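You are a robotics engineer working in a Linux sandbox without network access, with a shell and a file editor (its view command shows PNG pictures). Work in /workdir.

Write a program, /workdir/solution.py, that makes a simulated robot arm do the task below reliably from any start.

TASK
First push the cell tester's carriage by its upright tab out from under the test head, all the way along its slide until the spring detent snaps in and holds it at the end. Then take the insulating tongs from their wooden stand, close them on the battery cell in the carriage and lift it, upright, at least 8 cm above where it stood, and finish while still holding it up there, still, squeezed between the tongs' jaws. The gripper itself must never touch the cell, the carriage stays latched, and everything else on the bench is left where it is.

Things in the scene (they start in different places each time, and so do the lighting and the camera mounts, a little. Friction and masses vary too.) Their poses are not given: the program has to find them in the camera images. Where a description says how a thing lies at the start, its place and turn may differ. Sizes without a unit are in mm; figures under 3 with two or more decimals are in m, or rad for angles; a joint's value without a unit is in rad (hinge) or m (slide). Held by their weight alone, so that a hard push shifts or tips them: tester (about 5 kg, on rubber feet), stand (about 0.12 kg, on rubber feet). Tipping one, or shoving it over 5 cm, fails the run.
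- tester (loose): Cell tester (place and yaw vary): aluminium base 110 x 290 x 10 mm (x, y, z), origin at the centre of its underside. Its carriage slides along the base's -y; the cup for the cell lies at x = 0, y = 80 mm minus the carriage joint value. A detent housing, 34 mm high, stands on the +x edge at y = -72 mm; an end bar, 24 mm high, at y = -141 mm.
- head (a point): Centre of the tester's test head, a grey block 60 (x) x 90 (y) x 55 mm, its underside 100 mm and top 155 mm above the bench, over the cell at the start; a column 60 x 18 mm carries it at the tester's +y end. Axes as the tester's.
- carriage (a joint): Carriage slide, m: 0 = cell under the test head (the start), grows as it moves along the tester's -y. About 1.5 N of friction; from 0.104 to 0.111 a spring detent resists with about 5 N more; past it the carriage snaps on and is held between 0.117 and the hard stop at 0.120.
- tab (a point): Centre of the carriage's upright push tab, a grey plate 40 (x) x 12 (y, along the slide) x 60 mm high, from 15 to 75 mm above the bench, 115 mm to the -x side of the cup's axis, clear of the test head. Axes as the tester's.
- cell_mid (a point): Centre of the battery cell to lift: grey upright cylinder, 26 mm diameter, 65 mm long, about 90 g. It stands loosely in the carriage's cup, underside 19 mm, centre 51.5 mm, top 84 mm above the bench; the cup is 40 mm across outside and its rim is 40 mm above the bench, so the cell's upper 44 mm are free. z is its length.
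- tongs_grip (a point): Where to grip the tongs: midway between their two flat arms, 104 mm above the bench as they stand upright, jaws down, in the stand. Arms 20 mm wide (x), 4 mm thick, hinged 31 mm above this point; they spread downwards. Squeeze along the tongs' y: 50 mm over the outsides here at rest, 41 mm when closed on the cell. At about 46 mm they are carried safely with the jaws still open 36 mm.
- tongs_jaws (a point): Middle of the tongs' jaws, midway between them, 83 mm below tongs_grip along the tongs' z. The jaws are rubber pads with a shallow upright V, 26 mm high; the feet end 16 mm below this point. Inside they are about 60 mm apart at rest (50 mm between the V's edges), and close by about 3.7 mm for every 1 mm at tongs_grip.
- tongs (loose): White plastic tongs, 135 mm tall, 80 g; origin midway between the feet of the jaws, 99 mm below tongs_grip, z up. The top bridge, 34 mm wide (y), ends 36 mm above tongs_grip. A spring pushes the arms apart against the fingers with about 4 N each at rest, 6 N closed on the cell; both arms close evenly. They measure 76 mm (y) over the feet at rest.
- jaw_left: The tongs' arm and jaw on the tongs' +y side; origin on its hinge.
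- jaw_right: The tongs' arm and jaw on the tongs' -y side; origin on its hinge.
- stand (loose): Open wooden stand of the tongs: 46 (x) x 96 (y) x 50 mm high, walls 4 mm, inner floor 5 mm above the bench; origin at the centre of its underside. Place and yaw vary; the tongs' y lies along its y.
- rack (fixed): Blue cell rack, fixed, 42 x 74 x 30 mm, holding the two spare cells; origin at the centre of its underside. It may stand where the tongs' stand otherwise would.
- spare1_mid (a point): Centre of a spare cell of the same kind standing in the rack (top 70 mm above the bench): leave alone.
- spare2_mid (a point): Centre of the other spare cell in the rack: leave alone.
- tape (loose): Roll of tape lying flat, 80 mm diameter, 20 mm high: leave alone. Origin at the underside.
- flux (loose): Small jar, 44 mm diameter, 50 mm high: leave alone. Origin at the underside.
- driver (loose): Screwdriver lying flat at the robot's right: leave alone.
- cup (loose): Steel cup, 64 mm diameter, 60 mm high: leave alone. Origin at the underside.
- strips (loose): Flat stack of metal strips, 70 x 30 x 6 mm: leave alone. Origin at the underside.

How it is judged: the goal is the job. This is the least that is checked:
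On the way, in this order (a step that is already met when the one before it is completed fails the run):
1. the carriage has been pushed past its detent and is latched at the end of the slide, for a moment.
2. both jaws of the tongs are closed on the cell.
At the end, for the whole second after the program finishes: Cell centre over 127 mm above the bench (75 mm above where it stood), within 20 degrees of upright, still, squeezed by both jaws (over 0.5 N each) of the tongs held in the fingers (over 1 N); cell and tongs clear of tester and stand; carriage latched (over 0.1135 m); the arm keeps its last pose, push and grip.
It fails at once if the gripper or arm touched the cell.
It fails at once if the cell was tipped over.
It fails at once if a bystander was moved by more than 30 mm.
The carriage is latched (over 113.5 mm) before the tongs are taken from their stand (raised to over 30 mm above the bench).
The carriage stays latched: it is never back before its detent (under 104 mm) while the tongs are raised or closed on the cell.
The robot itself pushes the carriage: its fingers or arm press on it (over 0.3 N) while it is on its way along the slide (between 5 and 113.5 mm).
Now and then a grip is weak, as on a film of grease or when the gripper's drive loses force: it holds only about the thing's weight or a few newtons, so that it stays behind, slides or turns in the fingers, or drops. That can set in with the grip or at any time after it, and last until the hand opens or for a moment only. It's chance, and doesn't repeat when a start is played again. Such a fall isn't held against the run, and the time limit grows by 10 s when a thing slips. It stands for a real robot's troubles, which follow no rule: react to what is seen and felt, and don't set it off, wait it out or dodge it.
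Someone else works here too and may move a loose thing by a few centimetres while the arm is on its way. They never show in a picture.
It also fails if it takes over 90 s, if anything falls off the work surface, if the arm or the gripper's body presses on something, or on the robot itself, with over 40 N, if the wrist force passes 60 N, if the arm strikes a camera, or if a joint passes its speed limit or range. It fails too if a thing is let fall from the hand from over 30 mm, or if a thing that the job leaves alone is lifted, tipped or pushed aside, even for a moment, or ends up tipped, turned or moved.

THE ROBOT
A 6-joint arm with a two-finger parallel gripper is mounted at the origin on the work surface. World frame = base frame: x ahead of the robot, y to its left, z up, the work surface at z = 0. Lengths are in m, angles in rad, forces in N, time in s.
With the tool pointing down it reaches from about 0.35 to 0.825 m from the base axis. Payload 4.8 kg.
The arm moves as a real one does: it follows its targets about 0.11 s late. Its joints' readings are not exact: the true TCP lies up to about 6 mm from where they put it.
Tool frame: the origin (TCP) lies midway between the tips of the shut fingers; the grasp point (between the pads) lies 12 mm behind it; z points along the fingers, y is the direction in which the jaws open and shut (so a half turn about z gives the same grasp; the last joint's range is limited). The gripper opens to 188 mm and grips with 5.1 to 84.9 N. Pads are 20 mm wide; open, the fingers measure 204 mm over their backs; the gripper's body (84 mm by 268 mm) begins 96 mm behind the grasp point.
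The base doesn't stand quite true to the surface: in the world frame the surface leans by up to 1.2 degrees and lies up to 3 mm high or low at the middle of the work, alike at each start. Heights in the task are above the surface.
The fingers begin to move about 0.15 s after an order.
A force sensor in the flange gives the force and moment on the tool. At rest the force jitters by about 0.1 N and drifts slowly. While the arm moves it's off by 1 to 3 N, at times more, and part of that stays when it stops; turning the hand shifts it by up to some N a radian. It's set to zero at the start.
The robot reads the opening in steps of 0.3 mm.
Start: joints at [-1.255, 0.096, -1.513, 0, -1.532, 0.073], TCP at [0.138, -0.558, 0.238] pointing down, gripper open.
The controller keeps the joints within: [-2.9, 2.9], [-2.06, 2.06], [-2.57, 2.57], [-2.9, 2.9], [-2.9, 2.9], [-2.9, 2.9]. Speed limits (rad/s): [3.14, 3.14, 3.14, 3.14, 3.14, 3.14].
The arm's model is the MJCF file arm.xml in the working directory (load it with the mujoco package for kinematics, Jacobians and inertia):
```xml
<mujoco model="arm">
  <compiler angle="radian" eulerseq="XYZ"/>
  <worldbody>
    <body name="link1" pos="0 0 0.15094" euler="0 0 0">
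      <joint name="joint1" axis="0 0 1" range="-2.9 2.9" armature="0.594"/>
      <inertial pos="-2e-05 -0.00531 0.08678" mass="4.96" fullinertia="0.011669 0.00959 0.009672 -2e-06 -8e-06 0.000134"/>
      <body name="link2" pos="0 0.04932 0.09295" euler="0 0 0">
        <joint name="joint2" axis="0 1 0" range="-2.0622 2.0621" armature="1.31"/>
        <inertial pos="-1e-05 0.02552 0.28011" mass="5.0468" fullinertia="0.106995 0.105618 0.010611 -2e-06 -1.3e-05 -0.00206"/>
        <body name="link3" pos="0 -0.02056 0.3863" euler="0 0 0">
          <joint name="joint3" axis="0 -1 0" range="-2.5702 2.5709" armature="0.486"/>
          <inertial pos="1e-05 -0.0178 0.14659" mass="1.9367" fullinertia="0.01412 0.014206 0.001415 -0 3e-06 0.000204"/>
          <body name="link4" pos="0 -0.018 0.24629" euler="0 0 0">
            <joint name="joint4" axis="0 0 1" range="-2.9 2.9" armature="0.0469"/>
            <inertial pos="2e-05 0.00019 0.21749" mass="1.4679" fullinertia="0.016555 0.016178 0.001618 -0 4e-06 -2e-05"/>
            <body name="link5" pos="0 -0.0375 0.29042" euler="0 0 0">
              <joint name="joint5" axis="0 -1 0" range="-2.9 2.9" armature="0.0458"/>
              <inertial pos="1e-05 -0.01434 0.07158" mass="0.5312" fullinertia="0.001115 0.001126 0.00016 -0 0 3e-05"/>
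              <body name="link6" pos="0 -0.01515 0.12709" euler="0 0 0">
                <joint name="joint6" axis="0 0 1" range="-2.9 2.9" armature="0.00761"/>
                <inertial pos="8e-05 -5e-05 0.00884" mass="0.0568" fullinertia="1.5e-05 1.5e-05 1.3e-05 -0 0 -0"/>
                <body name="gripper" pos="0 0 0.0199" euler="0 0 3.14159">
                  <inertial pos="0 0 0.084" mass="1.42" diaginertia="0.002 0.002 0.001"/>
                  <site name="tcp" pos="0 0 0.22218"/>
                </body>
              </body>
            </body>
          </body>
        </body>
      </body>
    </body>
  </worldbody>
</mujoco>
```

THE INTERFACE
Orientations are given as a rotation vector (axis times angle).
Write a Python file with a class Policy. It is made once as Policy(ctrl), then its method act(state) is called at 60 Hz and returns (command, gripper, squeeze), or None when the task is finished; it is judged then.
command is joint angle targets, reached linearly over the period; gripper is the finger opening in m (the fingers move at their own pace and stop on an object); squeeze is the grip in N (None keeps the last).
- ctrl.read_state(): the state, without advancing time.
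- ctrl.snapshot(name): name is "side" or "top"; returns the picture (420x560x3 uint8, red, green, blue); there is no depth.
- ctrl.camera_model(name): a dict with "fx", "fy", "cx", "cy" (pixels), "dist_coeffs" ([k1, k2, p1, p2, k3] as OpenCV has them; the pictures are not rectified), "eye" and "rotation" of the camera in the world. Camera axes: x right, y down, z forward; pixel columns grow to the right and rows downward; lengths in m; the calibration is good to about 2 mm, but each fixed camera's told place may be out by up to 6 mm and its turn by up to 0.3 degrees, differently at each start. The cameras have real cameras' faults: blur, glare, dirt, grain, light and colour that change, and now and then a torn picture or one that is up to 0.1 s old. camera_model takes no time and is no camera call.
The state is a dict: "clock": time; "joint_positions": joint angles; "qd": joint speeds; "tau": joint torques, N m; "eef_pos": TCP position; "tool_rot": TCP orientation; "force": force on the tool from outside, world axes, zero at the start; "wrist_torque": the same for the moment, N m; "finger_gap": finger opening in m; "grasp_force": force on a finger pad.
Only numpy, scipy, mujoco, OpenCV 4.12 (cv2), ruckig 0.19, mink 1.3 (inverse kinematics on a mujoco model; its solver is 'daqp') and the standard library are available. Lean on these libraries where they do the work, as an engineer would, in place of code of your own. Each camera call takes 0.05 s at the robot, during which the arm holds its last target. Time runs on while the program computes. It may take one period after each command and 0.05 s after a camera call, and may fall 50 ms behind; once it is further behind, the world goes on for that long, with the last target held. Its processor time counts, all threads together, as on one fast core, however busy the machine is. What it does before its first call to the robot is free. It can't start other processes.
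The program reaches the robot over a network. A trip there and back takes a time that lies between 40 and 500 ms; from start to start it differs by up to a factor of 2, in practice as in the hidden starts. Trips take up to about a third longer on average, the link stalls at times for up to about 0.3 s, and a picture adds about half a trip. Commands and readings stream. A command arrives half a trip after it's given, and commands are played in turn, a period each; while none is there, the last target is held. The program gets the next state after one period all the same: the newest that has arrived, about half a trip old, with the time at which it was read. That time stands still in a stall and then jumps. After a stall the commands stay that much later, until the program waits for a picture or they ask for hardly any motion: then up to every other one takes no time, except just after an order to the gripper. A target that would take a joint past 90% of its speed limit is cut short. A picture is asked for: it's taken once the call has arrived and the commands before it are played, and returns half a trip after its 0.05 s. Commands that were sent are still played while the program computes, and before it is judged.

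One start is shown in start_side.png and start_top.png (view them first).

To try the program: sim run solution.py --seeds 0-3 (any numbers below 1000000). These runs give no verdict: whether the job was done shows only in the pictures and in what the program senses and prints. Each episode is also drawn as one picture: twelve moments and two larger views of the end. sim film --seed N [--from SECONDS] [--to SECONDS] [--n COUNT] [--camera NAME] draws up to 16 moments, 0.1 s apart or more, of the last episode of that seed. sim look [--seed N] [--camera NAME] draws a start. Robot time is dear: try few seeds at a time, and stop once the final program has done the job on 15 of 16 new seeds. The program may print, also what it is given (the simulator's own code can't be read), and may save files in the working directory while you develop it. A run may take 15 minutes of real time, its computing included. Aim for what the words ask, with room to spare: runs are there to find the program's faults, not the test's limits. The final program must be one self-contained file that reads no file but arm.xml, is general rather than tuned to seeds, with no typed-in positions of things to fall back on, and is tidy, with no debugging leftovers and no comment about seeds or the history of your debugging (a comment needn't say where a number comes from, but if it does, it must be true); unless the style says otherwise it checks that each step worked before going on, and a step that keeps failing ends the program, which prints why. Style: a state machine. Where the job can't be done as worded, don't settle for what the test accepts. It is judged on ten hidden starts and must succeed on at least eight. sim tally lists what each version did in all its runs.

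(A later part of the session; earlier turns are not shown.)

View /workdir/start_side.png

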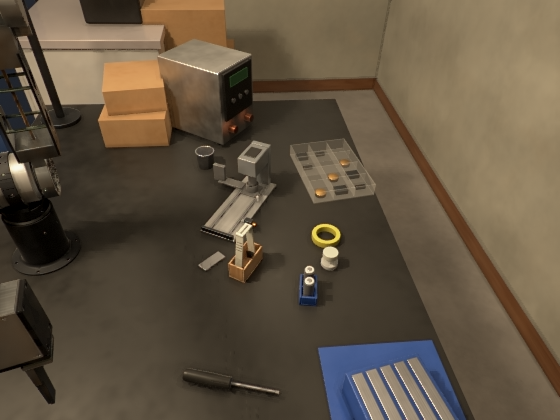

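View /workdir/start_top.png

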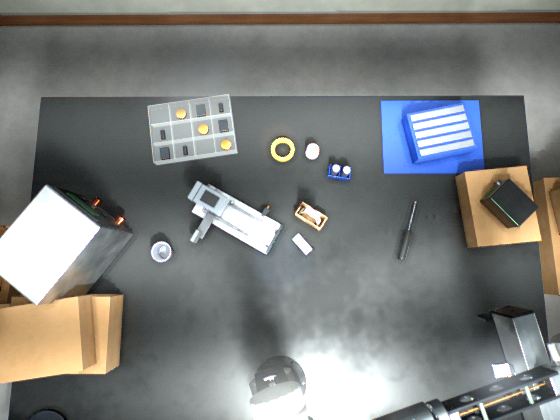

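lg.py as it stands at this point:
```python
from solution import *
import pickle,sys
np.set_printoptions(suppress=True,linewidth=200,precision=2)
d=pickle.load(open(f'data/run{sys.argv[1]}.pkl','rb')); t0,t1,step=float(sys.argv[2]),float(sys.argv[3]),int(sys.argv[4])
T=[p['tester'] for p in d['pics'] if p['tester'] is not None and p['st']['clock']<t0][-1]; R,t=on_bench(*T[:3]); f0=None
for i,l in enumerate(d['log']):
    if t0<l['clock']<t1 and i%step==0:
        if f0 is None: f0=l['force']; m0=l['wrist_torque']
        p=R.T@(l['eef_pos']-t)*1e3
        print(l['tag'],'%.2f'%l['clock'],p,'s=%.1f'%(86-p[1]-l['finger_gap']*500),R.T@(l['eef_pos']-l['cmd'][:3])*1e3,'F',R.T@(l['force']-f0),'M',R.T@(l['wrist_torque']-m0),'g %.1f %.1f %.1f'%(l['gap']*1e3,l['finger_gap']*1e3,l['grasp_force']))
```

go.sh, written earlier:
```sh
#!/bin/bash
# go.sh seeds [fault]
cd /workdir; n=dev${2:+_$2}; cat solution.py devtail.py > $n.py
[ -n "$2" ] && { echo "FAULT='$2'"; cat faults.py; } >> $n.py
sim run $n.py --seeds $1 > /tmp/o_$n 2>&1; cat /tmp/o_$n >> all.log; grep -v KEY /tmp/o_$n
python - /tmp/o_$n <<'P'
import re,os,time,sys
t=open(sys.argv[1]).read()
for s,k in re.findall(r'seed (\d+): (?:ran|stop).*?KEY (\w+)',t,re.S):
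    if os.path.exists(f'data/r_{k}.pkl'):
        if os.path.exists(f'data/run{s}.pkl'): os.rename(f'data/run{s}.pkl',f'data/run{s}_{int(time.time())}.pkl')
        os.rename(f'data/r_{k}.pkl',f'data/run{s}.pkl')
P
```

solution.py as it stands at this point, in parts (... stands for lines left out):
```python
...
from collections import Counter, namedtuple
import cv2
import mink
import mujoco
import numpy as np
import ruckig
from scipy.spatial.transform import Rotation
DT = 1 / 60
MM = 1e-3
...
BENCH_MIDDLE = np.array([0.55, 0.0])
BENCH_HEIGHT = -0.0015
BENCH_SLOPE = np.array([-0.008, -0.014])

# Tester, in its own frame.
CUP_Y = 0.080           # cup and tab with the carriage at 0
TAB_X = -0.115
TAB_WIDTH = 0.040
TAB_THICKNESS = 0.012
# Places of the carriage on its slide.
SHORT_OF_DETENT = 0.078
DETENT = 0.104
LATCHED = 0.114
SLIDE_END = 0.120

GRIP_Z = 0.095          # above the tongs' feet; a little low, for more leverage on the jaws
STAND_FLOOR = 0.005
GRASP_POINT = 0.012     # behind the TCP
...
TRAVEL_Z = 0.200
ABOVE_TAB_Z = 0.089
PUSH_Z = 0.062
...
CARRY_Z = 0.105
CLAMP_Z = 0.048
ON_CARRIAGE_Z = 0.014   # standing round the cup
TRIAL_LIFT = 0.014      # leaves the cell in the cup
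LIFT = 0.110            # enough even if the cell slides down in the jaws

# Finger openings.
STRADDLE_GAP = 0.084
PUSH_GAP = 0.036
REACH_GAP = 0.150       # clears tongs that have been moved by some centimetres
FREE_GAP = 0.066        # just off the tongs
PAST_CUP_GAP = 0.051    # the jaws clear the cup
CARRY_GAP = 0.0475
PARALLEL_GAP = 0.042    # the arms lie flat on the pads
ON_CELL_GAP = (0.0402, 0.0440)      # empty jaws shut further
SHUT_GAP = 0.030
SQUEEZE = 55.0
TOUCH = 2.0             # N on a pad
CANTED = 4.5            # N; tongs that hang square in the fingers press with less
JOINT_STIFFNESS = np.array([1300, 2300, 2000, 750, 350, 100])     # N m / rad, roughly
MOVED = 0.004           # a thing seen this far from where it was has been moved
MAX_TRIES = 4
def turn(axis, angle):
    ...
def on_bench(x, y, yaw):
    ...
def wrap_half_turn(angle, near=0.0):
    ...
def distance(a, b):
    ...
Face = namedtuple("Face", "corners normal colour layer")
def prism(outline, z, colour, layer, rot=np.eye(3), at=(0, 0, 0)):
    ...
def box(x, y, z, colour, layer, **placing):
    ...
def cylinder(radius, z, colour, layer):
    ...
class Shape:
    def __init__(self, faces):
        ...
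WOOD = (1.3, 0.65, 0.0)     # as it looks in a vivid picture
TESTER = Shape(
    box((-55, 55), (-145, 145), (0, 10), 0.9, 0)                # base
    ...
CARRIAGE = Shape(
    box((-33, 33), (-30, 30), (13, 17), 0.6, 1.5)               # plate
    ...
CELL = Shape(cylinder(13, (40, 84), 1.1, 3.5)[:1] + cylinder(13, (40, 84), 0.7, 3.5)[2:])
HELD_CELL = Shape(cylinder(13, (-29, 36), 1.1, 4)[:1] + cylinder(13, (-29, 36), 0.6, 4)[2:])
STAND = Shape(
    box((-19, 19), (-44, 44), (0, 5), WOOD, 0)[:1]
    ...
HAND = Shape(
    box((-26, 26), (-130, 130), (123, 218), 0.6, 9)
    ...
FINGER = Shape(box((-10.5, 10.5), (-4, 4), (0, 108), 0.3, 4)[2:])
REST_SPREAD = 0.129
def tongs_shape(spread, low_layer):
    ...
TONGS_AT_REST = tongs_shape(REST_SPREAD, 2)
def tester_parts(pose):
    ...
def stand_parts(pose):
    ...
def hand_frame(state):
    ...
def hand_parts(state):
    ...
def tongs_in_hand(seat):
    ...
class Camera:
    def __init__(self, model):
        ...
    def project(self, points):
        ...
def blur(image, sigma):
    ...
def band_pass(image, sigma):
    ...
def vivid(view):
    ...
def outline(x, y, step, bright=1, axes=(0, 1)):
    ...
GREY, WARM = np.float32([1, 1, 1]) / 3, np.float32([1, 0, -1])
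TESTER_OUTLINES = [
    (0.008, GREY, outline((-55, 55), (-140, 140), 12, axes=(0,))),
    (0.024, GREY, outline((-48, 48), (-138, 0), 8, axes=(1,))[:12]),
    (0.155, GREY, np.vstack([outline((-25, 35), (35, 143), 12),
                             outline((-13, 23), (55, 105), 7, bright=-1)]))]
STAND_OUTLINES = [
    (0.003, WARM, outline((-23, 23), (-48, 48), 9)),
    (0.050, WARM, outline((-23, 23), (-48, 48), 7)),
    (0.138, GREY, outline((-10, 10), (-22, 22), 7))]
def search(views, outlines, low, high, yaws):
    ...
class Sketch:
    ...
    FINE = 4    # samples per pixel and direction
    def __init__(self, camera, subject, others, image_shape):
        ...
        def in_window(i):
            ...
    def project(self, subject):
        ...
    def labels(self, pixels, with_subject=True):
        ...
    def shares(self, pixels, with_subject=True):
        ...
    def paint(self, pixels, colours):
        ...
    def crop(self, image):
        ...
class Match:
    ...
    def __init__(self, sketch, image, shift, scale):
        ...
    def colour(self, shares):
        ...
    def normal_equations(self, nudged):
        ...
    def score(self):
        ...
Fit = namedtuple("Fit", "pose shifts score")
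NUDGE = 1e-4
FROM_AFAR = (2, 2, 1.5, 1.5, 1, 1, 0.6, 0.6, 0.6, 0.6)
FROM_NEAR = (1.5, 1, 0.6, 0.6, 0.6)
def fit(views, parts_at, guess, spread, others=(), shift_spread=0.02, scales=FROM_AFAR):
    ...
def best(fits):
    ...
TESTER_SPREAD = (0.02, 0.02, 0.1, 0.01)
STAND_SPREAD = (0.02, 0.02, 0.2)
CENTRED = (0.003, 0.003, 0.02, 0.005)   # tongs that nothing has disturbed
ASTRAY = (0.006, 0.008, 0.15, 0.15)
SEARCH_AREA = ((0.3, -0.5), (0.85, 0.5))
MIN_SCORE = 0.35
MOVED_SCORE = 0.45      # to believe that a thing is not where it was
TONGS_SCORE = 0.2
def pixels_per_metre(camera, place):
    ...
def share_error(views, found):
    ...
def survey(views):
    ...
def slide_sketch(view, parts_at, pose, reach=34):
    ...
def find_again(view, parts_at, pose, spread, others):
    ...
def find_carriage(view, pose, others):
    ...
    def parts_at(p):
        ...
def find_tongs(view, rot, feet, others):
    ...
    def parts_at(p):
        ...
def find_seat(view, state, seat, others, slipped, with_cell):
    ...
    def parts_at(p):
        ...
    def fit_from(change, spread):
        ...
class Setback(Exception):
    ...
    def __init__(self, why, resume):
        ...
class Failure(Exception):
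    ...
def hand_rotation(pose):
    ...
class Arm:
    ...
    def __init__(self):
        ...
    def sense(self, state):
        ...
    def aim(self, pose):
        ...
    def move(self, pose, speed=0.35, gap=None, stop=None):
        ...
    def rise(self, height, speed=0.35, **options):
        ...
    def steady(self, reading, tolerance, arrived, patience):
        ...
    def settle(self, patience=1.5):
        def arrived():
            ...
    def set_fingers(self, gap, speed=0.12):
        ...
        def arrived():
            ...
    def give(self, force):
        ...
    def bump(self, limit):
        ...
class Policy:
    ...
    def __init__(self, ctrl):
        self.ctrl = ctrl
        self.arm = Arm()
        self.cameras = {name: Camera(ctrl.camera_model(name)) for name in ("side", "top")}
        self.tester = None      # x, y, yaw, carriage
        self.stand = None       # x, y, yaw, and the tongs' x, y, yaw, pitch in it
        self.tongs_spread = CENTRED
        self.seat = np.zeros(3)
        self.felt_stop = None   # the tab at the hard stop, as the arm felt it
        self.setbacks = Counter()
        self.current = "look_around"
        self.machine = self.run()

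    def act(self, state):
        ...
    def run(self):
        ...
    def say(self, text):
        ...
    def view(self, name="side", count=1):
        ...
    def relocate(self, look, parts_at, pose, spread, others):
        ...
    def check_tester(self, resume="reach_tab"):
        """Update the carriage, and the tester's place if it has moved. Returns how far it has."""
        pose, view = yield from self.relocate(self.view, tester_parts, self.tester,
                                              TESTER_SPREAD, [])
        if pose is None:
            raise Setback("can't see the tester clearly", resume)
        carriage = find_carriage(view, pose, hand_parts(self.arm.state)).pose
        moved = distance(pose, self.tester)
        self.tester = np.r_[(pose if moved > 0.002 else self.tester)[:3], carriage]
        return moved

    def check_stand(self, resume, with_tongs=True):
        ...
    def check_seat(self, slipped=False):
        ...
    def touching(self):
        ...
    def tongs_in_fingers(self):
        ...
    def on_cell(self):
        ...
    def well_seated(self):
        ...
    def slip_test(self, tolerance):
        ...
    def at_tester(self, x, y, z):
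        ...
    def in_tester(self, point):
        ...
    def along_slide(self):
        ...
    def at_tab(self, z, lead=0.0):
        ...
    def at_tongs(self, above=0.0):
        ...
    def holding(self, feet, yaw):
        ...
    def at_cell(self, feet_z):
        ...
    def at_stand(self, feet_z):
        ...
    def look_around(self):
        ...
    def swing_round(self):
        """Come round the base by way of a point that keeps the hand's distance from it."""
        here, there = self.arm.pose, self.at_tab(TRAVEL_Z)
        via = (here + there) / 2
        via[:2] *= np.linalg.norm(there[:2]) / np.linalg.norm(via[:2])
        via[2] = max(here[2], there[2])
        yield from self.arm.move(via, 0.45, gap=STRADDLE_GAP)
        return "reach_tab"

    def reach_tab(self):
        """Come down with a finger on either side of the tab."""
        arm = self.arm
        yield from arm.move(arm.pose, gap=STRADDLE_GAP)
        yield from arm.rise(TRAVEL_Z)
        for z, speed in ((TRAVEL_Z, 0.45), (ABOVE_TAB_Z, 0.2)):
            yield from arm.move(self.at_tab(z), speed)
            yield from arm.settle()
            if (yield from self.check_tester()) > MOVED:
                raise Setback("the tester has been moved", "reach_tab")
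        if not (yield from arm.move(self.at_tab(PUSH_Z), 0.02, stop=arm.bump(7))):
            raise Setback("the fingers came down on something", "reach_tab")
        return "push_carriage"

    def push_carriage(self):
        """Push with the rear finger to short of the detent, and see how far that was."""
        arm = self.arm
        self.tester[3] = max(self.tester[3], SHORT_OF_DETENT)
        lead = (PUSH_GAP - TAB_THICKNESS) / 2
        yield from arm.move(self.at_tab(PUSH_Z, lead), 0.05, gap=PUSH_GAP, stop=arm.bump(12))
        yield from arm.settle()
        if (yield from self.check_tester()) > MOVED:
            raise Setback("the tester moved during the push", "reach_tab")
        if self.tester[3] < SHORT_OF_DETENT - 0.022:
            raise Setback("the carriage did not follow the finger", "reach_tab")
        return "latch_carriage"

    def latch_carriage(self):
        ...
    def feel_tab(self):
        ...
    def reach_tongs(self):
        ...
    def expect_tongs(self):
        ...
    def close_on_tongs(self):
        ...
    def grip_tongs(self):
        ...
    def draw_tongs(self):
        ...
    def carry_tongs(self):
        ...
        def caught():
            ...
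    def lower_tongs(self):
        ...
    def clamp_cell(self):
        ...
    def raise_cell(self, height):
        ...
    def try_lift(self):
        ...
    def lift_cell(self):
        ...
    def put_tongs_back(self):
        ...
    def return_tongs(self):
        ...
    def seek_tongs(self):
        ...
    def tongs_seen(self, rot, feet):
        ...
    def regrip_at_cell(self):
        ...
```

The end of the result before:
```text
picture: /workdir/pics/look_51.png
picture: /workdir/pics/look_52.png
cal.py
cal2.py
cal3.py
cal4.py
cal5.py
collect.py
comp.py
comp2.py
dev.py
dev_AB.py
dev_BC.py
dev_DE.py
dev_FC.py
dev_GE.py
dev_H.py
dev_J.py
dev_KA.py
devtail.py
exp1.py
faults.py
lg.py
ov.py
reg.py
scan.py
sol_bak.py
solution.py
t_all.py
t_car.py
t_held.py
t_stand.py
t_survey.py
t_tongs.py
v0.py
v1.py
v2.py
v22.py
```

```bash
cd /workdir && cat collect.py; python - <<'E'
import pickle,cv2,numpy as np,glob
d=pickle.load(open('data/s0.pkl','rb')); print(type(d), d.keys() if hasattr(d,'keys') else len(d))
ims=[]
for s in [100,101,102,103,104,105,106,107,17,18,19,20]:
    d=pickle.load(open(f'data/run{s}.pkl','rb'))
    p=[p for p in d['pics'] if p['name']=='top'][0]
    T=[p['tester'] for p in d['pics'] if p['tester'] is not None][0]; print(s,T.round(3))
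    ims.append(cv2.resize(p['img'][110:400,0:280,::-1],None,fx=1.3,fy=1.3))
cv2.imwrite('z.png',np.vstack([np.hstack(ims[i:i+4]) for i in (0,4,8)]))
E
grep -h "look_around:   tester" all.log | awk '{print $5,$6,$7}' | sort -u | sort -k2 -n | tail -15
```

View /workdir/z.png

View /workdir/pics/look_51.png

```text
import numpy as np, pickle, time, os, hashlib
class Policy:
    def __init__(s,ctrl):
        s.c=ctrl; s.n=0
    def act(s,st):
        c=s.c
        d={'cam':{n:c.camera_model(n) for n in('side','top')},'side':[],'top':[],'t':[st['clock']]}
        for i in range(2):
            for n in('side','top'):
                d[n].append(c.snapshot(n)); d['t'].append(c.read_state()['clock'])
        k=hashlib.md5(d['cam']['side']['eye'].tobytes()).hexdigest()[:8]
        pickle.dump(d,open('/workdir/data/c_%s.pkl'%k,'wb'))
        print(k,np.round(d['t'],3))
        return None
<class 'dict'> dict_keys(['cam', 'side', 'top', 't'])
100 [ 0.531  0.18  -0.547  0.   ]
101 [0.611 0.23  0.199 0.001]
102 [ 0.555  0.217 -0.132 -0.   ]
103 [ 0.567  0.235  0.067 -0.   ]
104 [ 0.56   0.239 -0.216  0.   ]
105 [0.597 0.16  0.145 0.   ]
106 [0.587 0.109 0.379 0.001]
107 [0.533 0.215 0.107 0.   ]
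17 [ 0.503  0.035 -0.571  0.001]
18 [ 0.547  0.119 -0.461  0.002]
19 [ 0.479  0.095 -0.451  0.001]
20 [0.511 0.127 0.199 0.001]
531.1 180.0 -546.6
557.7 186.0 -427.7
509.5 191.0 -167.1
538.0 203.3 -518.2
447.8 209.2 -140.4
514.2 211.3 651.6
533.0 215.0 107.0
521.0 216.3 219.1
555.1 216.9 -131.5
543.7 218.6 116.0
610.8 230.1 198.8
566.5 234.7 67.1
566.6 234.7 66.8
560.2 239.2 -216.3
564.8 277.6 74.6
```

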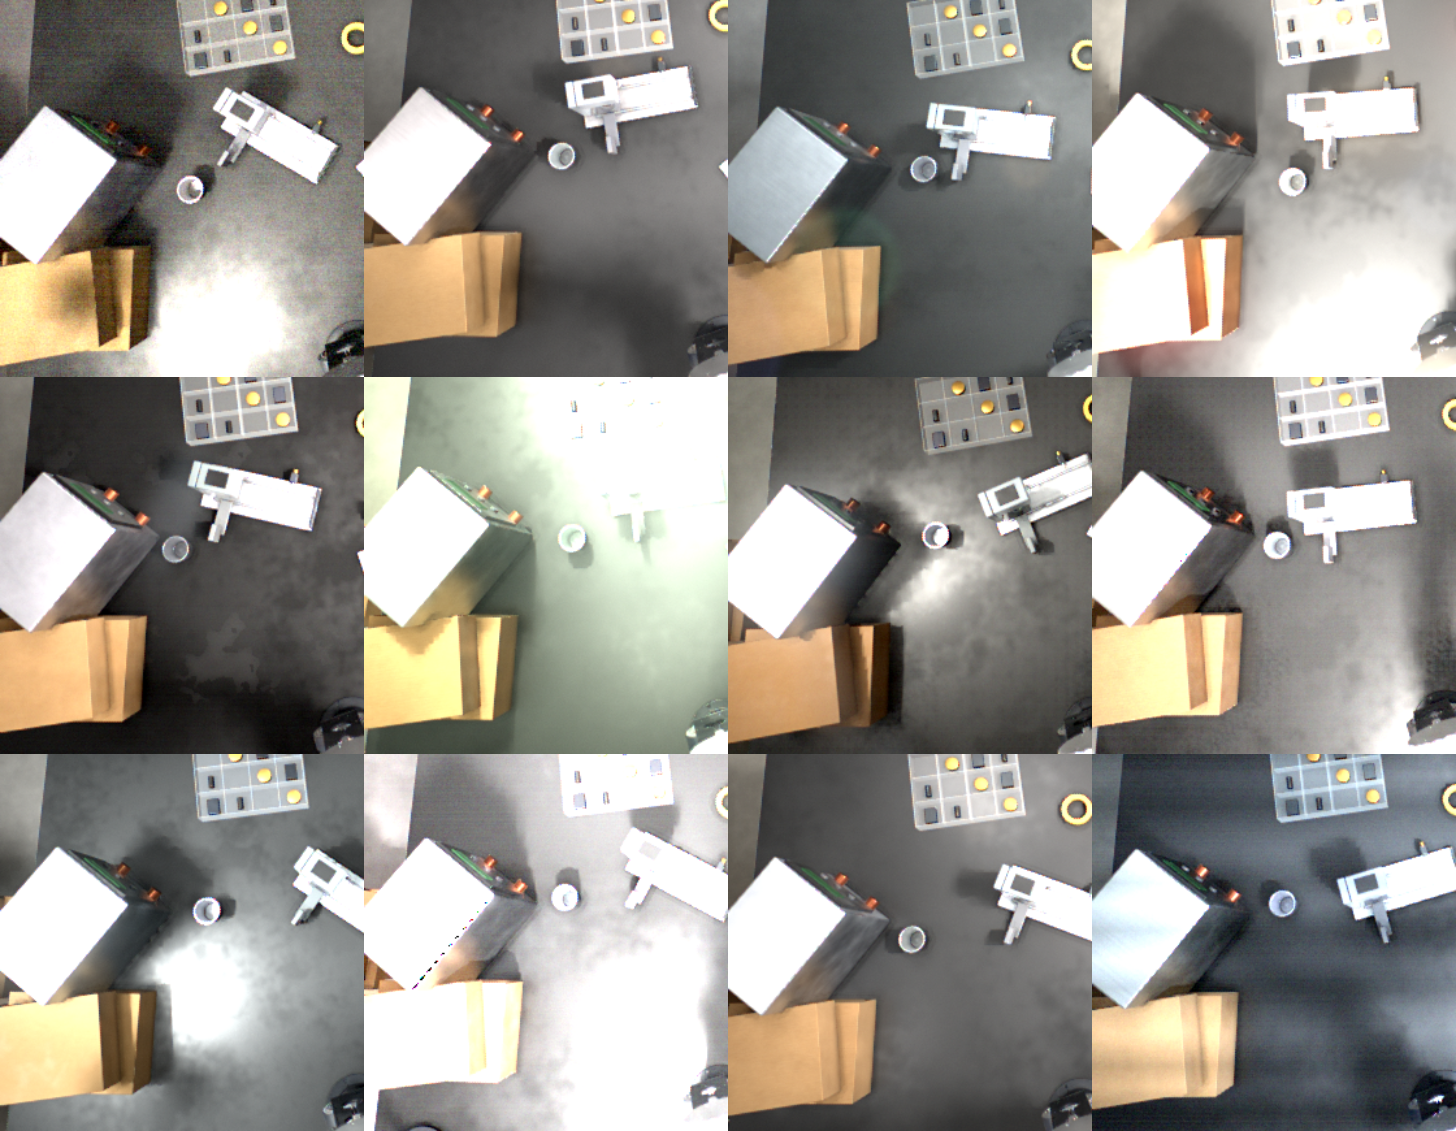

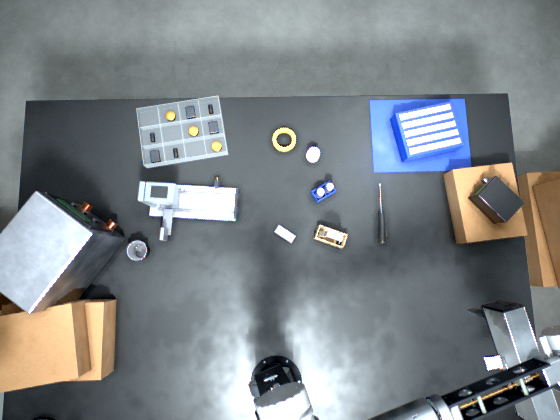

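```bash
cd /workdir && export OMP_NUM_THREADS=1 OPENBLAS_NUM_THREADS=1; python - <<'E'
from solution import *
import pickle
d=pickle.load(open('data/run104.pkl','rb'))
for n,(x0,y0,w,h) in (('top',(0,160,180,180)),('side',(110,20,180,180))):
    p=[p for p in d['pics'] if p['name']==n][0]
    cv2.imwrite(f'/tmp/{n}.png',cv2.resize(p['img'][y0:y0+h,x0:x0+w,::-1],None,fx=4,fy=4,interpolation=cv2.INTER_CUBIC))
cv2.imwrite('z.png',np.hstack([cv2.imread('/tmp/top.png'),cv2.imread('/tmp/side.png')]))
import re
t=open('all.log').read()
O=[]
for blk in re.split(r'\nseed \d+: ',t):
    m=re.search(r'tester (\S+) (\S+) (\S+) .*stand (\S+) (\S+) (\S+)',blk); o=re.search(r'offset (\S+) (\S+)',blk)
    if m and o and 'INJECT F' not in blk and 'INJECT J' not in blk:
        yaw=float(m[3])/1e3; v=turn('z',yaw)[:2,:2].T@[float(o[1]),float(o[2])]
        O.append([*map(float,m.groups()),*v])
O=np.array(O); np.set_printoptions(suppress=True,precision=1); print(len(O)); print(O.min(0)); print(O.max(0)); print(O.mean(0),O.std(0)); print(np.sort(O[:,-1])); print(np.sort(O[:,-2]))
E
```

View /workdir/z.png

```text
33
[ 447.8   34.9 -570.7  375.6 -324.5 -518.4   -5.8  -16.9]
[615.4 277.6 651.6 676.  -66.2 773.8   6.9   6.3]
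[ 546.8  166.4 -125.1  531.8 -190.9   58.2    0.9   -3.1] [ 37.9  59.7 307.3  84.   75.7 392.8   2.8   5.2]
[-16.9 -16.6 -10.7  -7.9  -7.6  -7.3  -7.   -6.4  -6.4  -4.8  -4.7  -4.3
  -4.3  -3.8  -3.3  -3.1  -2.8  -2.7  -2.4  -1.3  -1.3  -1.1  -0.2   0.
   0.    0.    1.4   1.6   1.9   3.3   4.5   5.2   6.3]
[-5.8 -4.4 -3.5 -3.3 -1.5 -1.4 -0.5 -0.5 -0.3  0.   0.   0.   0.   0.1
  0.3  0.4  0.4  0.7  1.6  2.   2.   2.   2.1  2.2  2.4  2.9  2.9  2.9
  3.1  5.1  5.3  6.5  6.9]
```

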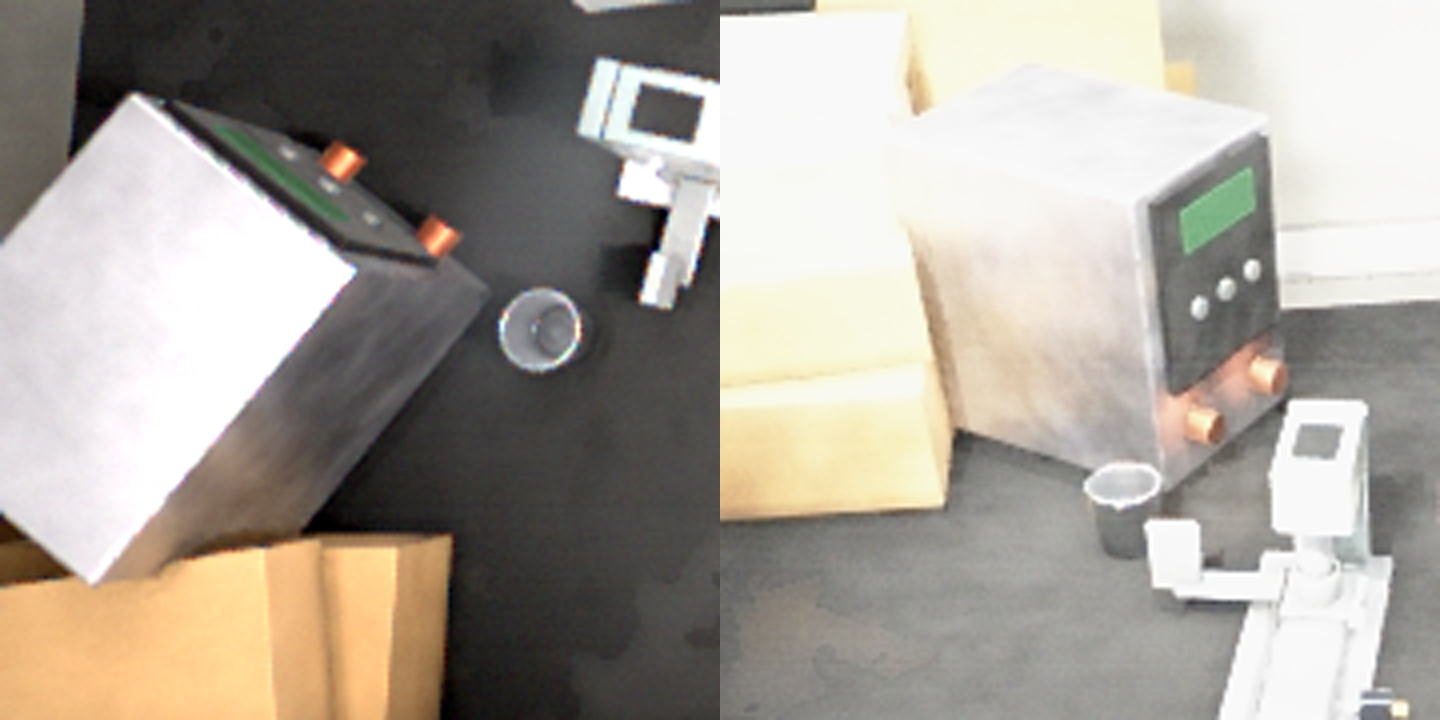

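```bash
cd /workdir && export OMP_NUM_THREADS=1 OPENBLAS_NUM_THREADS=1; cat > clear.py <<'E'
from solution import *
import pickle,glob
from scipy.optimize import least_squares
from multiprocessing import Pool
np.set_printoptions(suppress=True,precision=3,linewidth=160)
d=pickle.load(open('data/run104.pkl','rb')); C={n:Camera(d['cam'][n]) for n in('top','side')}
def tri(a,b):
    a=np.array(a)/4+[0,160]-.375; b=(np.array(b)-[720,0])/4+[110,20]-.375
    return least_squares(lambda p:np.r_[C['top'].project(p[None])[0]-a,C['side'].project(p[None])[0]-b],[.5,.5,.1]).x
W=np.array([tri((355,267),(1142,200)),tri((135,95),(1268,125)),tri((95,585),(895,130))]); print(W,tri((488,290),(1165,488)))
def job(f):
    d=pickle.load(open(f,'rb'))
    if 'pics' in d:
        v=[[p['img'] for p in d['pics'] if p['name']==n][0].astype(np.float32) for n in('side','top')]
    else: v=[np.mean(d[n],0).astype(np.float32) for n in('side','top')]
    views=[(Camera(d['cam'][n]),i) for n,i in zip(('side','top'),v)]
    t,s=survey(views)
    # steel cup by Hough circle near the welder
    cam,img=views[1]; g=cv2.resize(img.mean(2).astype(np.uint8),None,fx=3,fy=3)
    c=cam.project(np.array([[.42,.41,.06]]))[0]*3; x0,y0=(c-110).astype(int)
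    h=cv2.HoughCircles(g[y0:y0+220,x0:x0+220],cv2.HOUGH_GRADIENT,1,100,param1=60,param2=14,minRadius=26,maxRadius=33)
    cup=[np.nan]*2
    if h is not None:
        px=(h[0,0,:2]+[x0,y0]+.5)/3-.5
        cup=least_squares(lambda p:cam.project(np.r_[p,.055][None])[0]-px,[.4,.4]).x
    return f,np.r_[t.pose[:3],s.pose[:3],cup,t.score,s.score]
fs=sorted(glob.glob('data/s[0-9]*.pkl'))+[f'data/run{s}.pkl' for s in [22,23]+list(range(100,108))]
with Pool(8) as P: R=P.map(job,fs)
edge=np.vstack([W[0]+(W[k]-W[0])*t for k in(1,2) for t in np.linspace(0,1,60)])
for f,r in sorted(R,key=lambda r:-r[1][1]):
    rot,o=on_bench(*r[:3]); e=(edge-o)@rot-[TAB_X,CUP_Y,0]
    e=e[np.abs(e[:,0])<.042]
    cup=(np.r_[r[6:8],0]-o)@rot-[TAB_X,CUP_Y,0]
    print(f,r,'welder behind tab',e[:,1].min().round(3) if len(e) else None,'cup rel tab',cup[:2])
E
python clear.py
```

```text
[[0.464 0.49  0.27 ]
 [0.577 0.651 0.257]
 [0.262 0.639 0.276]] [0.458 0.488 0.01 ]
data/s7.pkl [ 0.565  0.282  0.075  0.47  -0.106 -0.128  0.365  0.426  0.815  0.795] welder behind tab 0.132 cup rel tab [-0.074  0.079]
data/run104.pkl [ 0.56   0.239 -0.216  0.507 -0.089 -0.262  0.427  0.434  0.819  0.739] welder behind tab 0.141 cup rel tab [-0.057  0.082]
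data/run103.pkl [ 0.567  0.235  0.067  0.376 -0.31  -0.068  0.396  0.388  0.79   0.764] welder behind tab 0.178 cup rel tab [-0.045  0.085]
data/run101.pkl [ 0.611  0.23   0.199  0.466 -0.158  0.745  0.455  0.402  0.851  0.71 ] welder behind tab 0.2 cup rel tab [-0.004  0.119]
data/s5.pkl [ 0.544  0.222  0.116  0.515 -0.285  0.535  0.403  0.443  0.734  0.71 ] welder behind tab 0.216 cup rel tab [0.    0.156]
data/run102.pkl [ 0.555  0.217 -0.131  0.494 -0.142 -0.471  0.459  0.393  0.798  0.748] welder behind tab 0.175 cup rel tab [-0.003  0.082]
data/s14.pkl [ 0.521  0.216  0.219  0.491 -0.28  -0.264  0.413  0.422  0.764  0.793] welder behind tab 0.283 cup rel tab [0.054 0.145]
data/run107.pkl [ 0.533  0.215  0.107  0.418 -0.253 -0.425  0.435  0.407  0.827  0.765] welder behind tab 0.229 cup rel tab [0.038 0.121]
data/s1.pkl [ 0.519  0.215  0.652  0.533 -0.162  0.468  0.362  0.42   0.748  0.777] welder behind tab None cup rel tab [0.115 0.178]
data/s11.pkl [ 0.45   0.214 -0.141  0.536 -0.096 -0.008    nan    nan  0.681  0.78 ] welder behind tab 0.217 cup rel tab [nan nan]
data/s0.pkl [ 0.538  0.205 -0.518  0.501 -0.12   0.623  0.429  0.427  0.79   0.8  ] welder behind tab None cup rel tab [-0.089  0.059]
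data/s10.pkl [ 0.562  0.197 -0.428  0.674 -0.102  0.772  0.435  0.423  0.818  0.813] welder behind tab None cup rel tab [-0.095  0.073]
data/run23.pkl [ 0.51   0.191 -0.167  0.514 -0.278 -0.297  0.375  0.367  0.835  0.814] welder behind tab 0.203 cup rel tab [-0.047  0.071]
data/run100.pkl [ 0.531  0.18  -0.547  0.627 -0.201  0.246  0.401  0.392  0.819  0.781] welder behind tab None cup rel tab [-0.106  0.033]
data/s13.pkl [ 0.531  0.178 -0.154  0.537 -0.094 -0.084  0.413  0.391  0.744  0.655] welder behind tab 0.214 cup rel tab [-0.034  0.113]
data/s9.pkl [ 0.545  0.166 -0.026  0.625 -0.321 -0.339  0.383  0.454  0.701  0.656] welder behind tab 0.238 cup rel tab [-0.054  0.204]
data/s21.pkl [ 0.507  0.165 -0.352  0.471 -0.066  0.115  0.392  0.386  0.717  0.75 ] welder behind tab 0.206 cup rel tab [-0.069  0.088]
data/s12.pkl [ 0.572  0.161 -0.096  0.63  -0.158 -0.516  0.393  0.447  0.802  0.768] welder behind tab 0.233 cup rel tab [-0.09   0.187]
data/run105.pkl [ 0.597  0.159  0.146  0.671 -0.235  0.137  0.463  0.381  0.611  0.784] welder behind tab 0.263 cup rel tab [0.015 0.159]
data/s2.pkl [ 0.506  0.142 -0.514  0.535 -0.154  0.183  0.44   0.394  0.796  0.756] welder behind tab None cup rel tab [-0.066  0.107]
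data/s18.pkl [ 0.547  0.119 -0.461  0.511 -0.278 -0.191  0.48   0.408  0.711  0.722] welder behind tab None cup rel tab [-0.073  0.149]
data/run106.pkl [ 0.587  0.11   0.38   0.478 -0.295  0.366  0.485  0.383  0.798  0.782] welder behind tab 0.471 cup rel tab [0.121 0.211]
data/run22.pkl [ 0.603  0.103  0.062  0.645 -0.184  0.562  0.4    0.425  0.752  0.779] welder behind tab 0.312 cup rel tab [-0.068  0.254]
data/s4.pkl [ 0.559  0.101 -0.448  0.409 -0.132  0.129  0.41   0.374  0.797  0.787] welder behind tab None cup rel tab [-0.138  0.102]
data/s15.pkl [ 0.529  0.1   -0.484  0.427 -0.106  0.715  0.412  0.43   0.71   0.79 ] welder behind tab None cup rel tab [-0.142  0.157]
data/s20.pkl [ 0.541  0.097  0.298  0.435 -0.319 -0.291  0.484  0.391  0.841  0.77 ] welder behind tab 0.469 cup rel tab [0.147 0.218]
data/s16.pkl [ 0.557  0.081 -0.032  0.588 -0.203 -0.121  0.469  0.382  0.8    0.765] welder behind tab 0.323 cup rel tab [0.018 0.218]
data/s19.pkl [ 0.509  0.065 -0.351  0.539 -0.317  0.542  0.419  0.417  0.847  0.767] welder behind tab 0.419 cup rel tab [-0.09  0.22]
data/s8.pkl [ 0.611  0.064  0.111  0.556 -0.271 -0.303  0.442  0.42   0.889  0.819] welder behind tab 0.356 cup rel tab [-0.014  0.292]
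data/s3.pkl [ 0.614  0.062  0.252  0.595 -0.24  -0.416  0.452  0.384  0.771  0.809] welder behind tab 0.408 cup rel tab [0.038 0.272]
data/s6.pkl [ 0.495  0.062 -0.193  0.678 -0.194  0.047  0.485  0.387  0.806  0.785] welder behind tab 0.33 cup rel tab [0.042 0.238]
data/s17.pkl [ 0.503  0.035 -0.571  0.631 -0.207 -0.176  0.46   0.386  0.81   0.8  ] welder behind tab None cup rel tab [-0.112  0.192]
```

```bash
cd /workdir && python - <<'E'
s=open('solution.py').read()
def rep(a,b):
    global s
    assert s.count(a)==1,(a,s.count(a)); s=s.replace(a,b)
rep('TAB_THICKNESS = 0.012\n','TAB_THICKNESS = 0.012\nBEHIND_TAB = 0.020      # room left for the errors of the cameras and the arm\n')
rep('STRADDLE_GAP = 0.084\n','WIDE_GAP = 0.180\nSTRADDLE_GAP = 0.084\n')
rep('yield from self.arm.move(via, 0.45, gap=STRADDLE_GAP)','yield from self.arm.move(via, 0.45)')
rep('''        """Come down with a finger on either side of the tab."""
        arm = self.arm
        yield from arm.move(arm.pose, gap=STRADDLE_GAP)
        yield from arm.rise(TRAVEL_Z)
        for z, speed in ((TRAVEL_Z, 0.45), (ABOVE_TAB_Z, 0.2)):
            yield from arm.move(self.at_tab(z), speed)
''','''        """Come down with one finger just behind the tab and the other far ahead of it.

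        The wide opening keeps the hand's body away from tall things behind the tester.
        """
        arm = self.arm
        gap = np.clip(WIDE_GAP - self.tester[3], STRADDLE_GAP, WIDE_GAP)
        lead = (gap - TAB_THICKNESS) / 2 - BEHIND_TAB
        yield from arm.move(arm.pose, gap=max(arm.gap, STRADDLE_GAP))
        yield from arm.rise(TRAVEL_Z)
        for z, speed in ((TRAVEL_Z, 0.45), (ABOVE_TAB_Z, 0.2)):
            yield from arm.move(self.at_tab(z, lead), speed, gap=gap)
''')
rep('arm.move(self.at_tab(PUSH_Z), 0.02, stop=arm.bump(7))','arm.move(self.at_tab(PUSH_Z, lead), 0.02, stop=arm.bump(7))')
rep('arm.move(self.at_tab(PUSH_Z, lead), 0.05, gap=PUSH_GAP, stop=arm.bump(12))','arm.move(self.at_tab(PUSH_Z, lead), 0.016, gap=PUSH_GAP, stop=arm.bump(12))')
open('solution.py','w').write(s)
E
./go.sh 200 | cut -c1-170; OMP_NUM_THREADS=1 python lg.py 200 8.5 14.5 10 | cut -c1-170
```

```text
seed 200: ran (45.31 s, 2.88 s of it while the program computed)
  peaks (forces smoothed over 0.04 s; joint_speed as a share of its limit): {'wrist_N': 22.58, 'joint_speed': 0.52}
  printed:
      1.3 s, look_around:   tester 578.9 261.2 -79.9 -0.1 0.83 [ 0. -0.  0. -0.] stand 453.7 -184.9 -367.4 -0.3 -3.5 14.3 -0.1 0.79
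      6.3 s, reach_tab:   [tester_parts] d=0.2 0.5 -2.1 | 0.1 s=0.75
      6.5 s, reach_tab:   [carriage] 0.2 0.73
      8.1 s, reach_tab:   [tester_parts] d=0.1 -0.1 -1.0 | -0.9 s=0.72
      8.2 s, reach_tab:   [carriage] -8.1 0.67
     12.8 s, push_carriage:   [tester_parts] d=0.1 0.4 -2.1 | 77.7 s=0.68
     12.9 s, push_carriage:   [carriage] 77.6 0.53
     15.9 s, latch_carriage:   [tester_parts] d=0.1 0.4 -2.0 | 119.3 s=0.71
     16.0 s, latch_carriage:   [carriage] 112.6 0.47
     17.2 s, feel_tab:   peak push 21.2, at stop 6.5
     17.2 s, feel_tab:   F at peak [ 2.5 19.8  8.3]
     19.7 s, feel_tab:   [tester_parts] d=-0.2 -1.1 -1.4 | 117.8 s=0.63
     19.9 s, feel_tab:   [carriage] 117.3 0.57
     23.4 s, reach_tongs:   offset 0.7 -1.3
     27.0 s, reach_tongs:   [stand_parts] d=-1.6 2.6 -1.9 | -0.5 -3.6 25.2 2.4 s=0.84
     29.2 s, reach_tongs:   [stand_parts] d=-0.0 -0.1 2.1 | -0.6 -3.6 38.0 4.7 s=0.64
     34.1 s, draw_tongs:   [seat] -0.6 -2.9 -9.0 shift [[-0.6 -0.6]] s=0.64 F=3.7 gap=47.7
     37.0 s, carry_tongs:   [tester_parts] d=0.1 -0.4 -2.2 | 118.1 s=0.64
     37.1 s, carry_tongs:   [carriage] 118.4 0.55
     37.4 s, carry_tongs:   [seat] -3.2 -1.2 -11.2 shift [[ 0.  -0.3]] s=0.68 F=3.7 gap=47.7
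     41.5 s, try_lift:   [seat] -3.1 0.6 -16.1 shift [[-0. -1.]] s=0.68 F=54.8 gap=41.0
     43.6 s, lift_cell:   [seat] -3.3 -2.1 -7.5 shift [[ 0.  -0.3]] s=0.79 F=54.8 gap=41.0
     43.9 s, done: the carriage is latched and the cell is held up in the tongs
seed 200 drawn, picture: /workdir/pics/film_65_200.png
1 run
reach_tab 8.65 [-114.91   15.97   88.46] s=-19.9 [ 0.09 -1.27  4.19] F [0. 0. 0.] M [0. 0. 0.] g 180.0 179.8 0.0
reach_tab 8.82 [-114.63   16.25   85.53] s=-20.2 [ 0.37 -2.02  4.58] F [-0.6   0.34  0.4 ] M [ 0.01  0.01 -0.  ] g 180.0 179.8 0.0
reach_tab 8.98 [-114.2    16.67   82.23] s=-20.6 [ 0.8  -2.61  4.6 ] F [-0.58 -0.53 -0.48] M [ 0.02 -0.01  0.  ] g 180.0 179.8 0.0
reach_tab 9.15 [-114.24   17.76   78.94] s=-21.7 [ 0.76 -2.53  4.63] F [-0.29 -0.51  0.14] M [-0.   -0.01  0.  ] g 180.0 179.8 0.0
reach_tab 9.32 [-114.71   19.46   75.65] s=-23.4 [ 0.29 -1.85  4.66] F [ 0.14 -0.72 -0.28] M [0.01 0.   0.  ] g 180.0 179.8 0.0
reach_tab 9.48 [-114.97   20.85   72.36] s=-24.8 [ 0.03 -1.48  4.68] F [-0.23  0.01 -0.54] M [ 0.01 -0.    0.01] g 180.0 179.8 0.0
reach_tab 9.65 [-115.08   22.     69.04] s=-25.9 [-0.08 -1.35  4.68] F [-0.48  0.02 -0.39] M [ 0.01 -0.   -0.01] g 180.0 179.8 0.0
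reach_tab 9.82 [-115.08   23.02   65.72] s=-26.9 [-0.08 -1.01  3.58] F [-0.66 -0.22 -0.2 ] M [ 0.01 -0.   -0.  ] g 180.0 179.8 0.0
push_carriage 9.98 [-115.14   23.86   62.77] s=-27.8 [-0.14 -0.18  0.77] F [-0.15 -0.2  -1.16] M [ 0.02 -0.   -0.01] g 179.8 179.8 0.0
push_carriage 10.15 [-115.07   24.13   62.02] s=-28.1 [-0.07  1.49  0.02] F [-0.55 -0.11 -0.33] M [ 0.02 -0.   -0.01] g 174.0 179.8 0.0
push_carriage 10.32 [-115.44   23.8    61.52] s=-27.6 [-0.44  3.8  -0.48] F [-0.43 -0.42 -0.65] M [ 0.01 -0.01 -0.  ] g 162.8 179.5 0.0
push_carriage 10.48 [-116.87   22.23   59.55] s=-22.9 [-1.87  4.91 -2.45] F [-0.51 -0.29 -0.25] M [ 0.04  0.01 -0.01] g 151.5 173.4 0.0
push_carriage 10.65 [-116.44   19.13   60.22] s=-14.4 [-1.44  4.49 -1.78] F [-0.64 -0.15 -0.39] M [ 0.02 -0.01 -0.01] g 140.1 162.6 0.0
push_carriage 10.82 [-115.58   16.19   61.32] s=-5.9 [-0.58  4.22 -0.68] F [-0.26  0.18 -0.91] M [ 0.03 -0.01 -0.02] g 128.8 151.4 0.0
push_carriage 10.98 [-114.98   13.89   61.72] s=2.2 [ 0.02  4.6  -0.28] F [-1.23  1.71 -1.47] M [0.36 0.25 0.12] g 117.5 139.8 0.7
push_carriage 11.15 [-114.65   11.96   61.84] s=9.7 [ 0.35  5.34 -0.16] F [-1.42  2.35 -0.51] M [0.37 0.32 0.09] g 106.2 128.6 0.7
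push_carriage 11.32 [-114.64    8.83   61.98] s=18.5 [ 0.36  4.88 -0.02] F [-1.89  2.08 -1.04] M [0.38 0.33 0.08] g 94.9 117.4 0.7
push_carriage 11.48 [-114.7     5.74   62.07] s=27.3 [0.3  4.47 0.07] F [-1.53  1.94 -0.9 ] M [0.39 0.27 0.05] g 83.6 105.9 0.7
push_carriage 11.65 [-114.72    2.74   62.18] s=35.9 [0.28 4.14 0.18] F [-2.55  2.07 -0.31] M [0.42 0.3  0.06] g 72.3 94.7 0.7
push_carriage 11.82 [-114.66    0.04   62.22] s=44.2 [0.34 4.13 0.22] F [-1.33  2.27 -0.64] M [0.44 0.27 0.06] g 61.0 83.5 0.7
push_carriage 11.98 [-114.46   -2.49   62.16] s=52.5 [0.54 4.27 0.16] F [-0.73  2.35 -0.12] M [0.48 0.22 0.04] g 49.7 72.0 0.7
push_carriage 12.15 [-114.48   -5.51   62.21] s=61.1 [0.52 3.76 0.21] F [-0.81  2.2   0.12] M [0.44 0.16 0.02] g 39.1 60.8 0.7
push_carriage 12.32 [-114.5    -8.21   62.23] s=69.4 [0.5  1.79 0.23] F [-0.87  1.63  0.47] M [0.43 0.07 0.  ] g 36.0 49.6 0.7
push_carriage 12.48 [-114.52   -9.88   62.17] s=76.2 [0.48 0.12 0.17] F [-0.17  1.9   0.87] M [ 0.38 -0.02 -0.01] g 36.0 39.4 0.7
latch_carriage 13.05 [-114.65  -10.18   62.09] s=78.1 [0.35 0.   0.09] F [-0.13  1.19  0.32] M [ 0.38 -0.16 -0.02] g 36.0 36.2 0.7
latch_carriage 13.22 [-114.63  -10.19   62.1 ] s=78.1 [0.37 4.01 0.1 ] F [0.23 1.35 0.17] M [ 0.38 -0.2  -0.02] g 36.0 36.2 0.7
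latch_carriage 13.38 [-114.85  -12.16   61.96] s=80.1 [ 0.15  8.71 -0.04] F [ 1.11  2.81 -0.59] M [ 0.47 -0.39 -0.04] g 36.0 36.2 0.9
latch_carriage 13.55 [-115.01  -18.32   61.98] s=86.2 [-0.01  9.23 -0.02] F [1.21 1.96 0.67] M [ 0.42 -0.38 -0.03] g 36.0 36.2 0.8
latch_carriage 13.72 [-115.09  -25.12   62.03] s=93.0 [-0.09  7.66  0.03] F [ 2.06  2.8  -0.55] M [ 0.42 -0.42 -0.05] g 36.0 36.2 0.8
latch_carriage 13.88 [-115.28  -31.4    62.03] s=99.3 [-0.27  2.01  0.03] F [ 0.69  1.55 -0.58] M [ 0.36 -0.33 -0.04] g 36.0 36.2 0.8
latch_carriage 14.05 [-115.35  -33.69   62.02] s=101.6 [0.16 1.25 0.67] F [ 1.31  1.19 -0.22] M [ 0.37 -0.31 -0.03] g 36.0 36.2 0.7
latch_carriage 14.22 [-115.62  -34.3    61.81] s=102.2 [1.25 4.75 2.19] F [0.42 1.57 0.52] M [ 0.44 -0.18 -0.02] g 36.0 36.2 0.8
latch_carriage 14.38 [-116.58  -37.38   60.41] s=105.3 [1.7  5.95 2.59] F [0.58 1.39 0.21] M [ 0.42 -0.16 -0.03] g 36.0 36.2 0.8
```

```bash
cd /workdir && python - <<'E'
import re,collections,numpy as np
t=open('all.log').read()
d=collections.defaultdict(list)
for m in re.finditer(r's, (\w+):\s+\[tester_parts\] d=[^|]*\| (\S+) s=\S+\n.*?\[carriage\] (\S+) (\S+)',t):
    d[m[1]].append((float(m[2]),float(m[3])))
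np.set_printoptions(linewidth=200)
for k,v in d.items():
    v=np.array(v); print(k,len(v)); print('  whole',np.sort(v[:,0])); print('  carr ',np.sort(v[:,1]))
E
```

```text
reach_tab 45
  whole [-2.1 -1.9 -1.9 -1.6 -1.4 -1.3 -1.1 -1.  -1.  -1.  -0.9 -0.9 -0.8 -0.6 -0.5 -0.4 -0.4 -0.3 -0.3 -0.3 -0.1  0.   0.   0.1  0.1  0.1  0.2  0.2  0.4  0.6  0.8  0.9  0.9  0.9  1.   1.   1.1  1.4  1.9
  2.   2.2  2.4  2.7  2.7  2.8]
  carr  [-8.1 -3.  -2.7 -2.1 -2.  -1.7 -1.6 -1.2 -1.2 -1.1 -1.  -1.  -0.8 -0.8 -0.6 -0.6 -0.5 -0.4 -0.4 -0.4 -0.3 -0.2 -0.2 -0.1 -0.   0.1  0.2  0.3  0.3  0.4  0.5  0.7  0.8  0.8  1.   1.   1.   1.3  1.4
  1.7  2.5  2.8  2.8  2.9  3. ]
push_carriage 21
  whole [71.7 72.2 74.  74.  74.  74.5 75.3 75.5 75.5 75.9 76.5 77.7 78.1 79.6 79.7 79.7 80.  80.9 81.  81.9 83.2]
  carr  [59.9 60.3 70.3 71.2 71.6 72.7 73.  73.2 73.6 74.9 75.1 75.2 75.5 75.9 77.6 79.7 79.9 81.2 82.6 84.1 84.3]
latch_carriage 21
  whole [118.7 118.9 119.1 119.3 119.6 120.2 120.5 120.5 120.6 120.6 120.7 120.8 120.8 121.  121.  121.1 121.2 121.3 121.8 121.9 122.8]
  carr  [112.6 118.5 118.8 119.  119.6 119.7 120.4 120.4 120.5 120.6 120.6 120.7 120.7 120.8 120.9 121.2 121.3 121.4 121.9 121.9 122.8]
feel_tab 21
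  whole [117.8 118.9 119.1 119.7 119.9 119.9 120.1 120.3 120.4 120.4 120.8 120.9 121.1 121.1 121.3 121.9 122.3 122.3 122.4 122.5 122.8]
  carr  [117.3 118.9 119.4 119.6 120.1 120.1 120.3 120.4 120.4 120.5 120.7 121.  121.1 121.2 121.5 122.  122.5 122.6 122.7 122.8 123.4]
carry_tongs 23
  whole [118.1 118.7 118.8 119.4 119.5 119.5 119.8 119.8 120.1 120.2 120.7 120.8 121.  121.  121.2 121.4 122.  122.  122.  122.  122.2 122.5 122.6]
  carr  [118.4 118.7 118.8 119.6 119.7 119.7 119.7 119.9 120.2 120.2 120.7 120.8 121.  121.1 121.2 121.4 121.8 121.9 122.  122.  122.2 122.3 122.5]
```

```bash
cd /workdir && python - <<'E'
s=open('solution.py').read()
def rep(a,b):
    global s
    assert s.count(a)==1,(a,s.count(a)); s=s.replace(a,b)
rep('''        self.felt_stop = None ''','''        self.pushed = False     # until then the carriage is at 0
        self.felt_stop = None ''')
rep('''find_carriage(view, pose, hand_parts(self.arm.state)).pose
''','''find_carriage(view, pose, hand_parts(self.arm.state)).pose if self.pushed else 0
''')
rep('''        lead = (gap - TAB_THICKNESS) / 2 - BEHIND_TAB
''','''        lead = (gap - TAB_THICKNESS) / 2 - BEHIND_TAB * (2 if self.pushed else 1)
''')
rep('''        self.tester[3] = max(self.tester[3], SHORT_OF_DETENT)
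''','''        self.pushed, self.tester[3] = True, max(self.tester[3], SHORT_OF_DETENT)
''')
rep('BEHIND_TAB = 0.020      # room left for the errors of the cameras and the arm','BEHIND_TAB = 0.020      # room for errors; doubled once the carriage has to be seen as well')
open('solution.py','w').write(s)
E
awk 'length>100{print FILENAME": "FNR}' solution.py; grep -n "def reach_tab" -A36 solution.py
```

```text
869:    def reach_tab(self):
870-        """Come down with one finger just behind the tab and the other far ahead of it.
871-
872-        The wide opening keeps the hand's body away from tall things behind the tester.
873-        """
874-        arm = self.arm
875-        gap = np.clip(WIDE_GAP - self.tester[3], STRADDLE_GAP, WIDE_GAP)
876-        lead = (gap - TAB_THICKNESS) / 2 - BEHIND_TAB * (2 if self.pushed else 1)
877-        yield from arm.move(arm.pose, gap=max(arm.gap, STRADDLE_GAP))
878-        yield from arm.rise(TRAVEL_Z)
879-        for z, speed in ((TRAVEL_Z, 0.45), (ABOVE_TAB_Z, 0.2)):
880-            yield from arm.move(self.at_tab(z, lead), speed, gap=gap)
881-            yield from arm.settle()
882-            if (yield from self.check_tester()) > MOVED:
883-                raise Setback("the tester has been moved", "reach_tab")
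884-        if not (yield from arm.move(self.at_tab(PUSH_Z, lead), 0.02, stop=arm.bump(7))):
885-            raise Setback("the fingers came down on something", "reach_tab")
886-        return "push_carriage"
887-
888-    def push_carriage(self):
889-        """Push with the rear finger to short of the detent, and see how far that was."""
890-        arm = self.arm
891-        self.pushed, self.tester[3] = True, max(self.tester[3], SHORT_OF_DETENT)
892-        lead = (PUSH_GAP - TAB_THICKNESS) / 2
893-        yield from arm.move(self.at_tab(PUSH_Z, lead), 0.016, gap=PUSH_GAP, stop=arm.bump(12))
894-        yield from arm.settle()
895-        if (yield from self.check_tester()) > MOVED:
896-            raise Setback("the tester moved during the push", "reach_tab")
897-        if self.tester[3] < SHORT_OF_DETENT - 0.022:
898-            raise Setback("the carriage did not follow the finger", "reach_tab")
899-        return "latch_carriage"
900-
901-    def latch_carriage(self):
902-        """Push through the detent and lean on the hard stop, which shows where that is.
903-
904-        The detent can take more force than the tester's feet hold if the yielding arm lifts the
905-        tab, so the push is aimed to press the tab down a little.
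```

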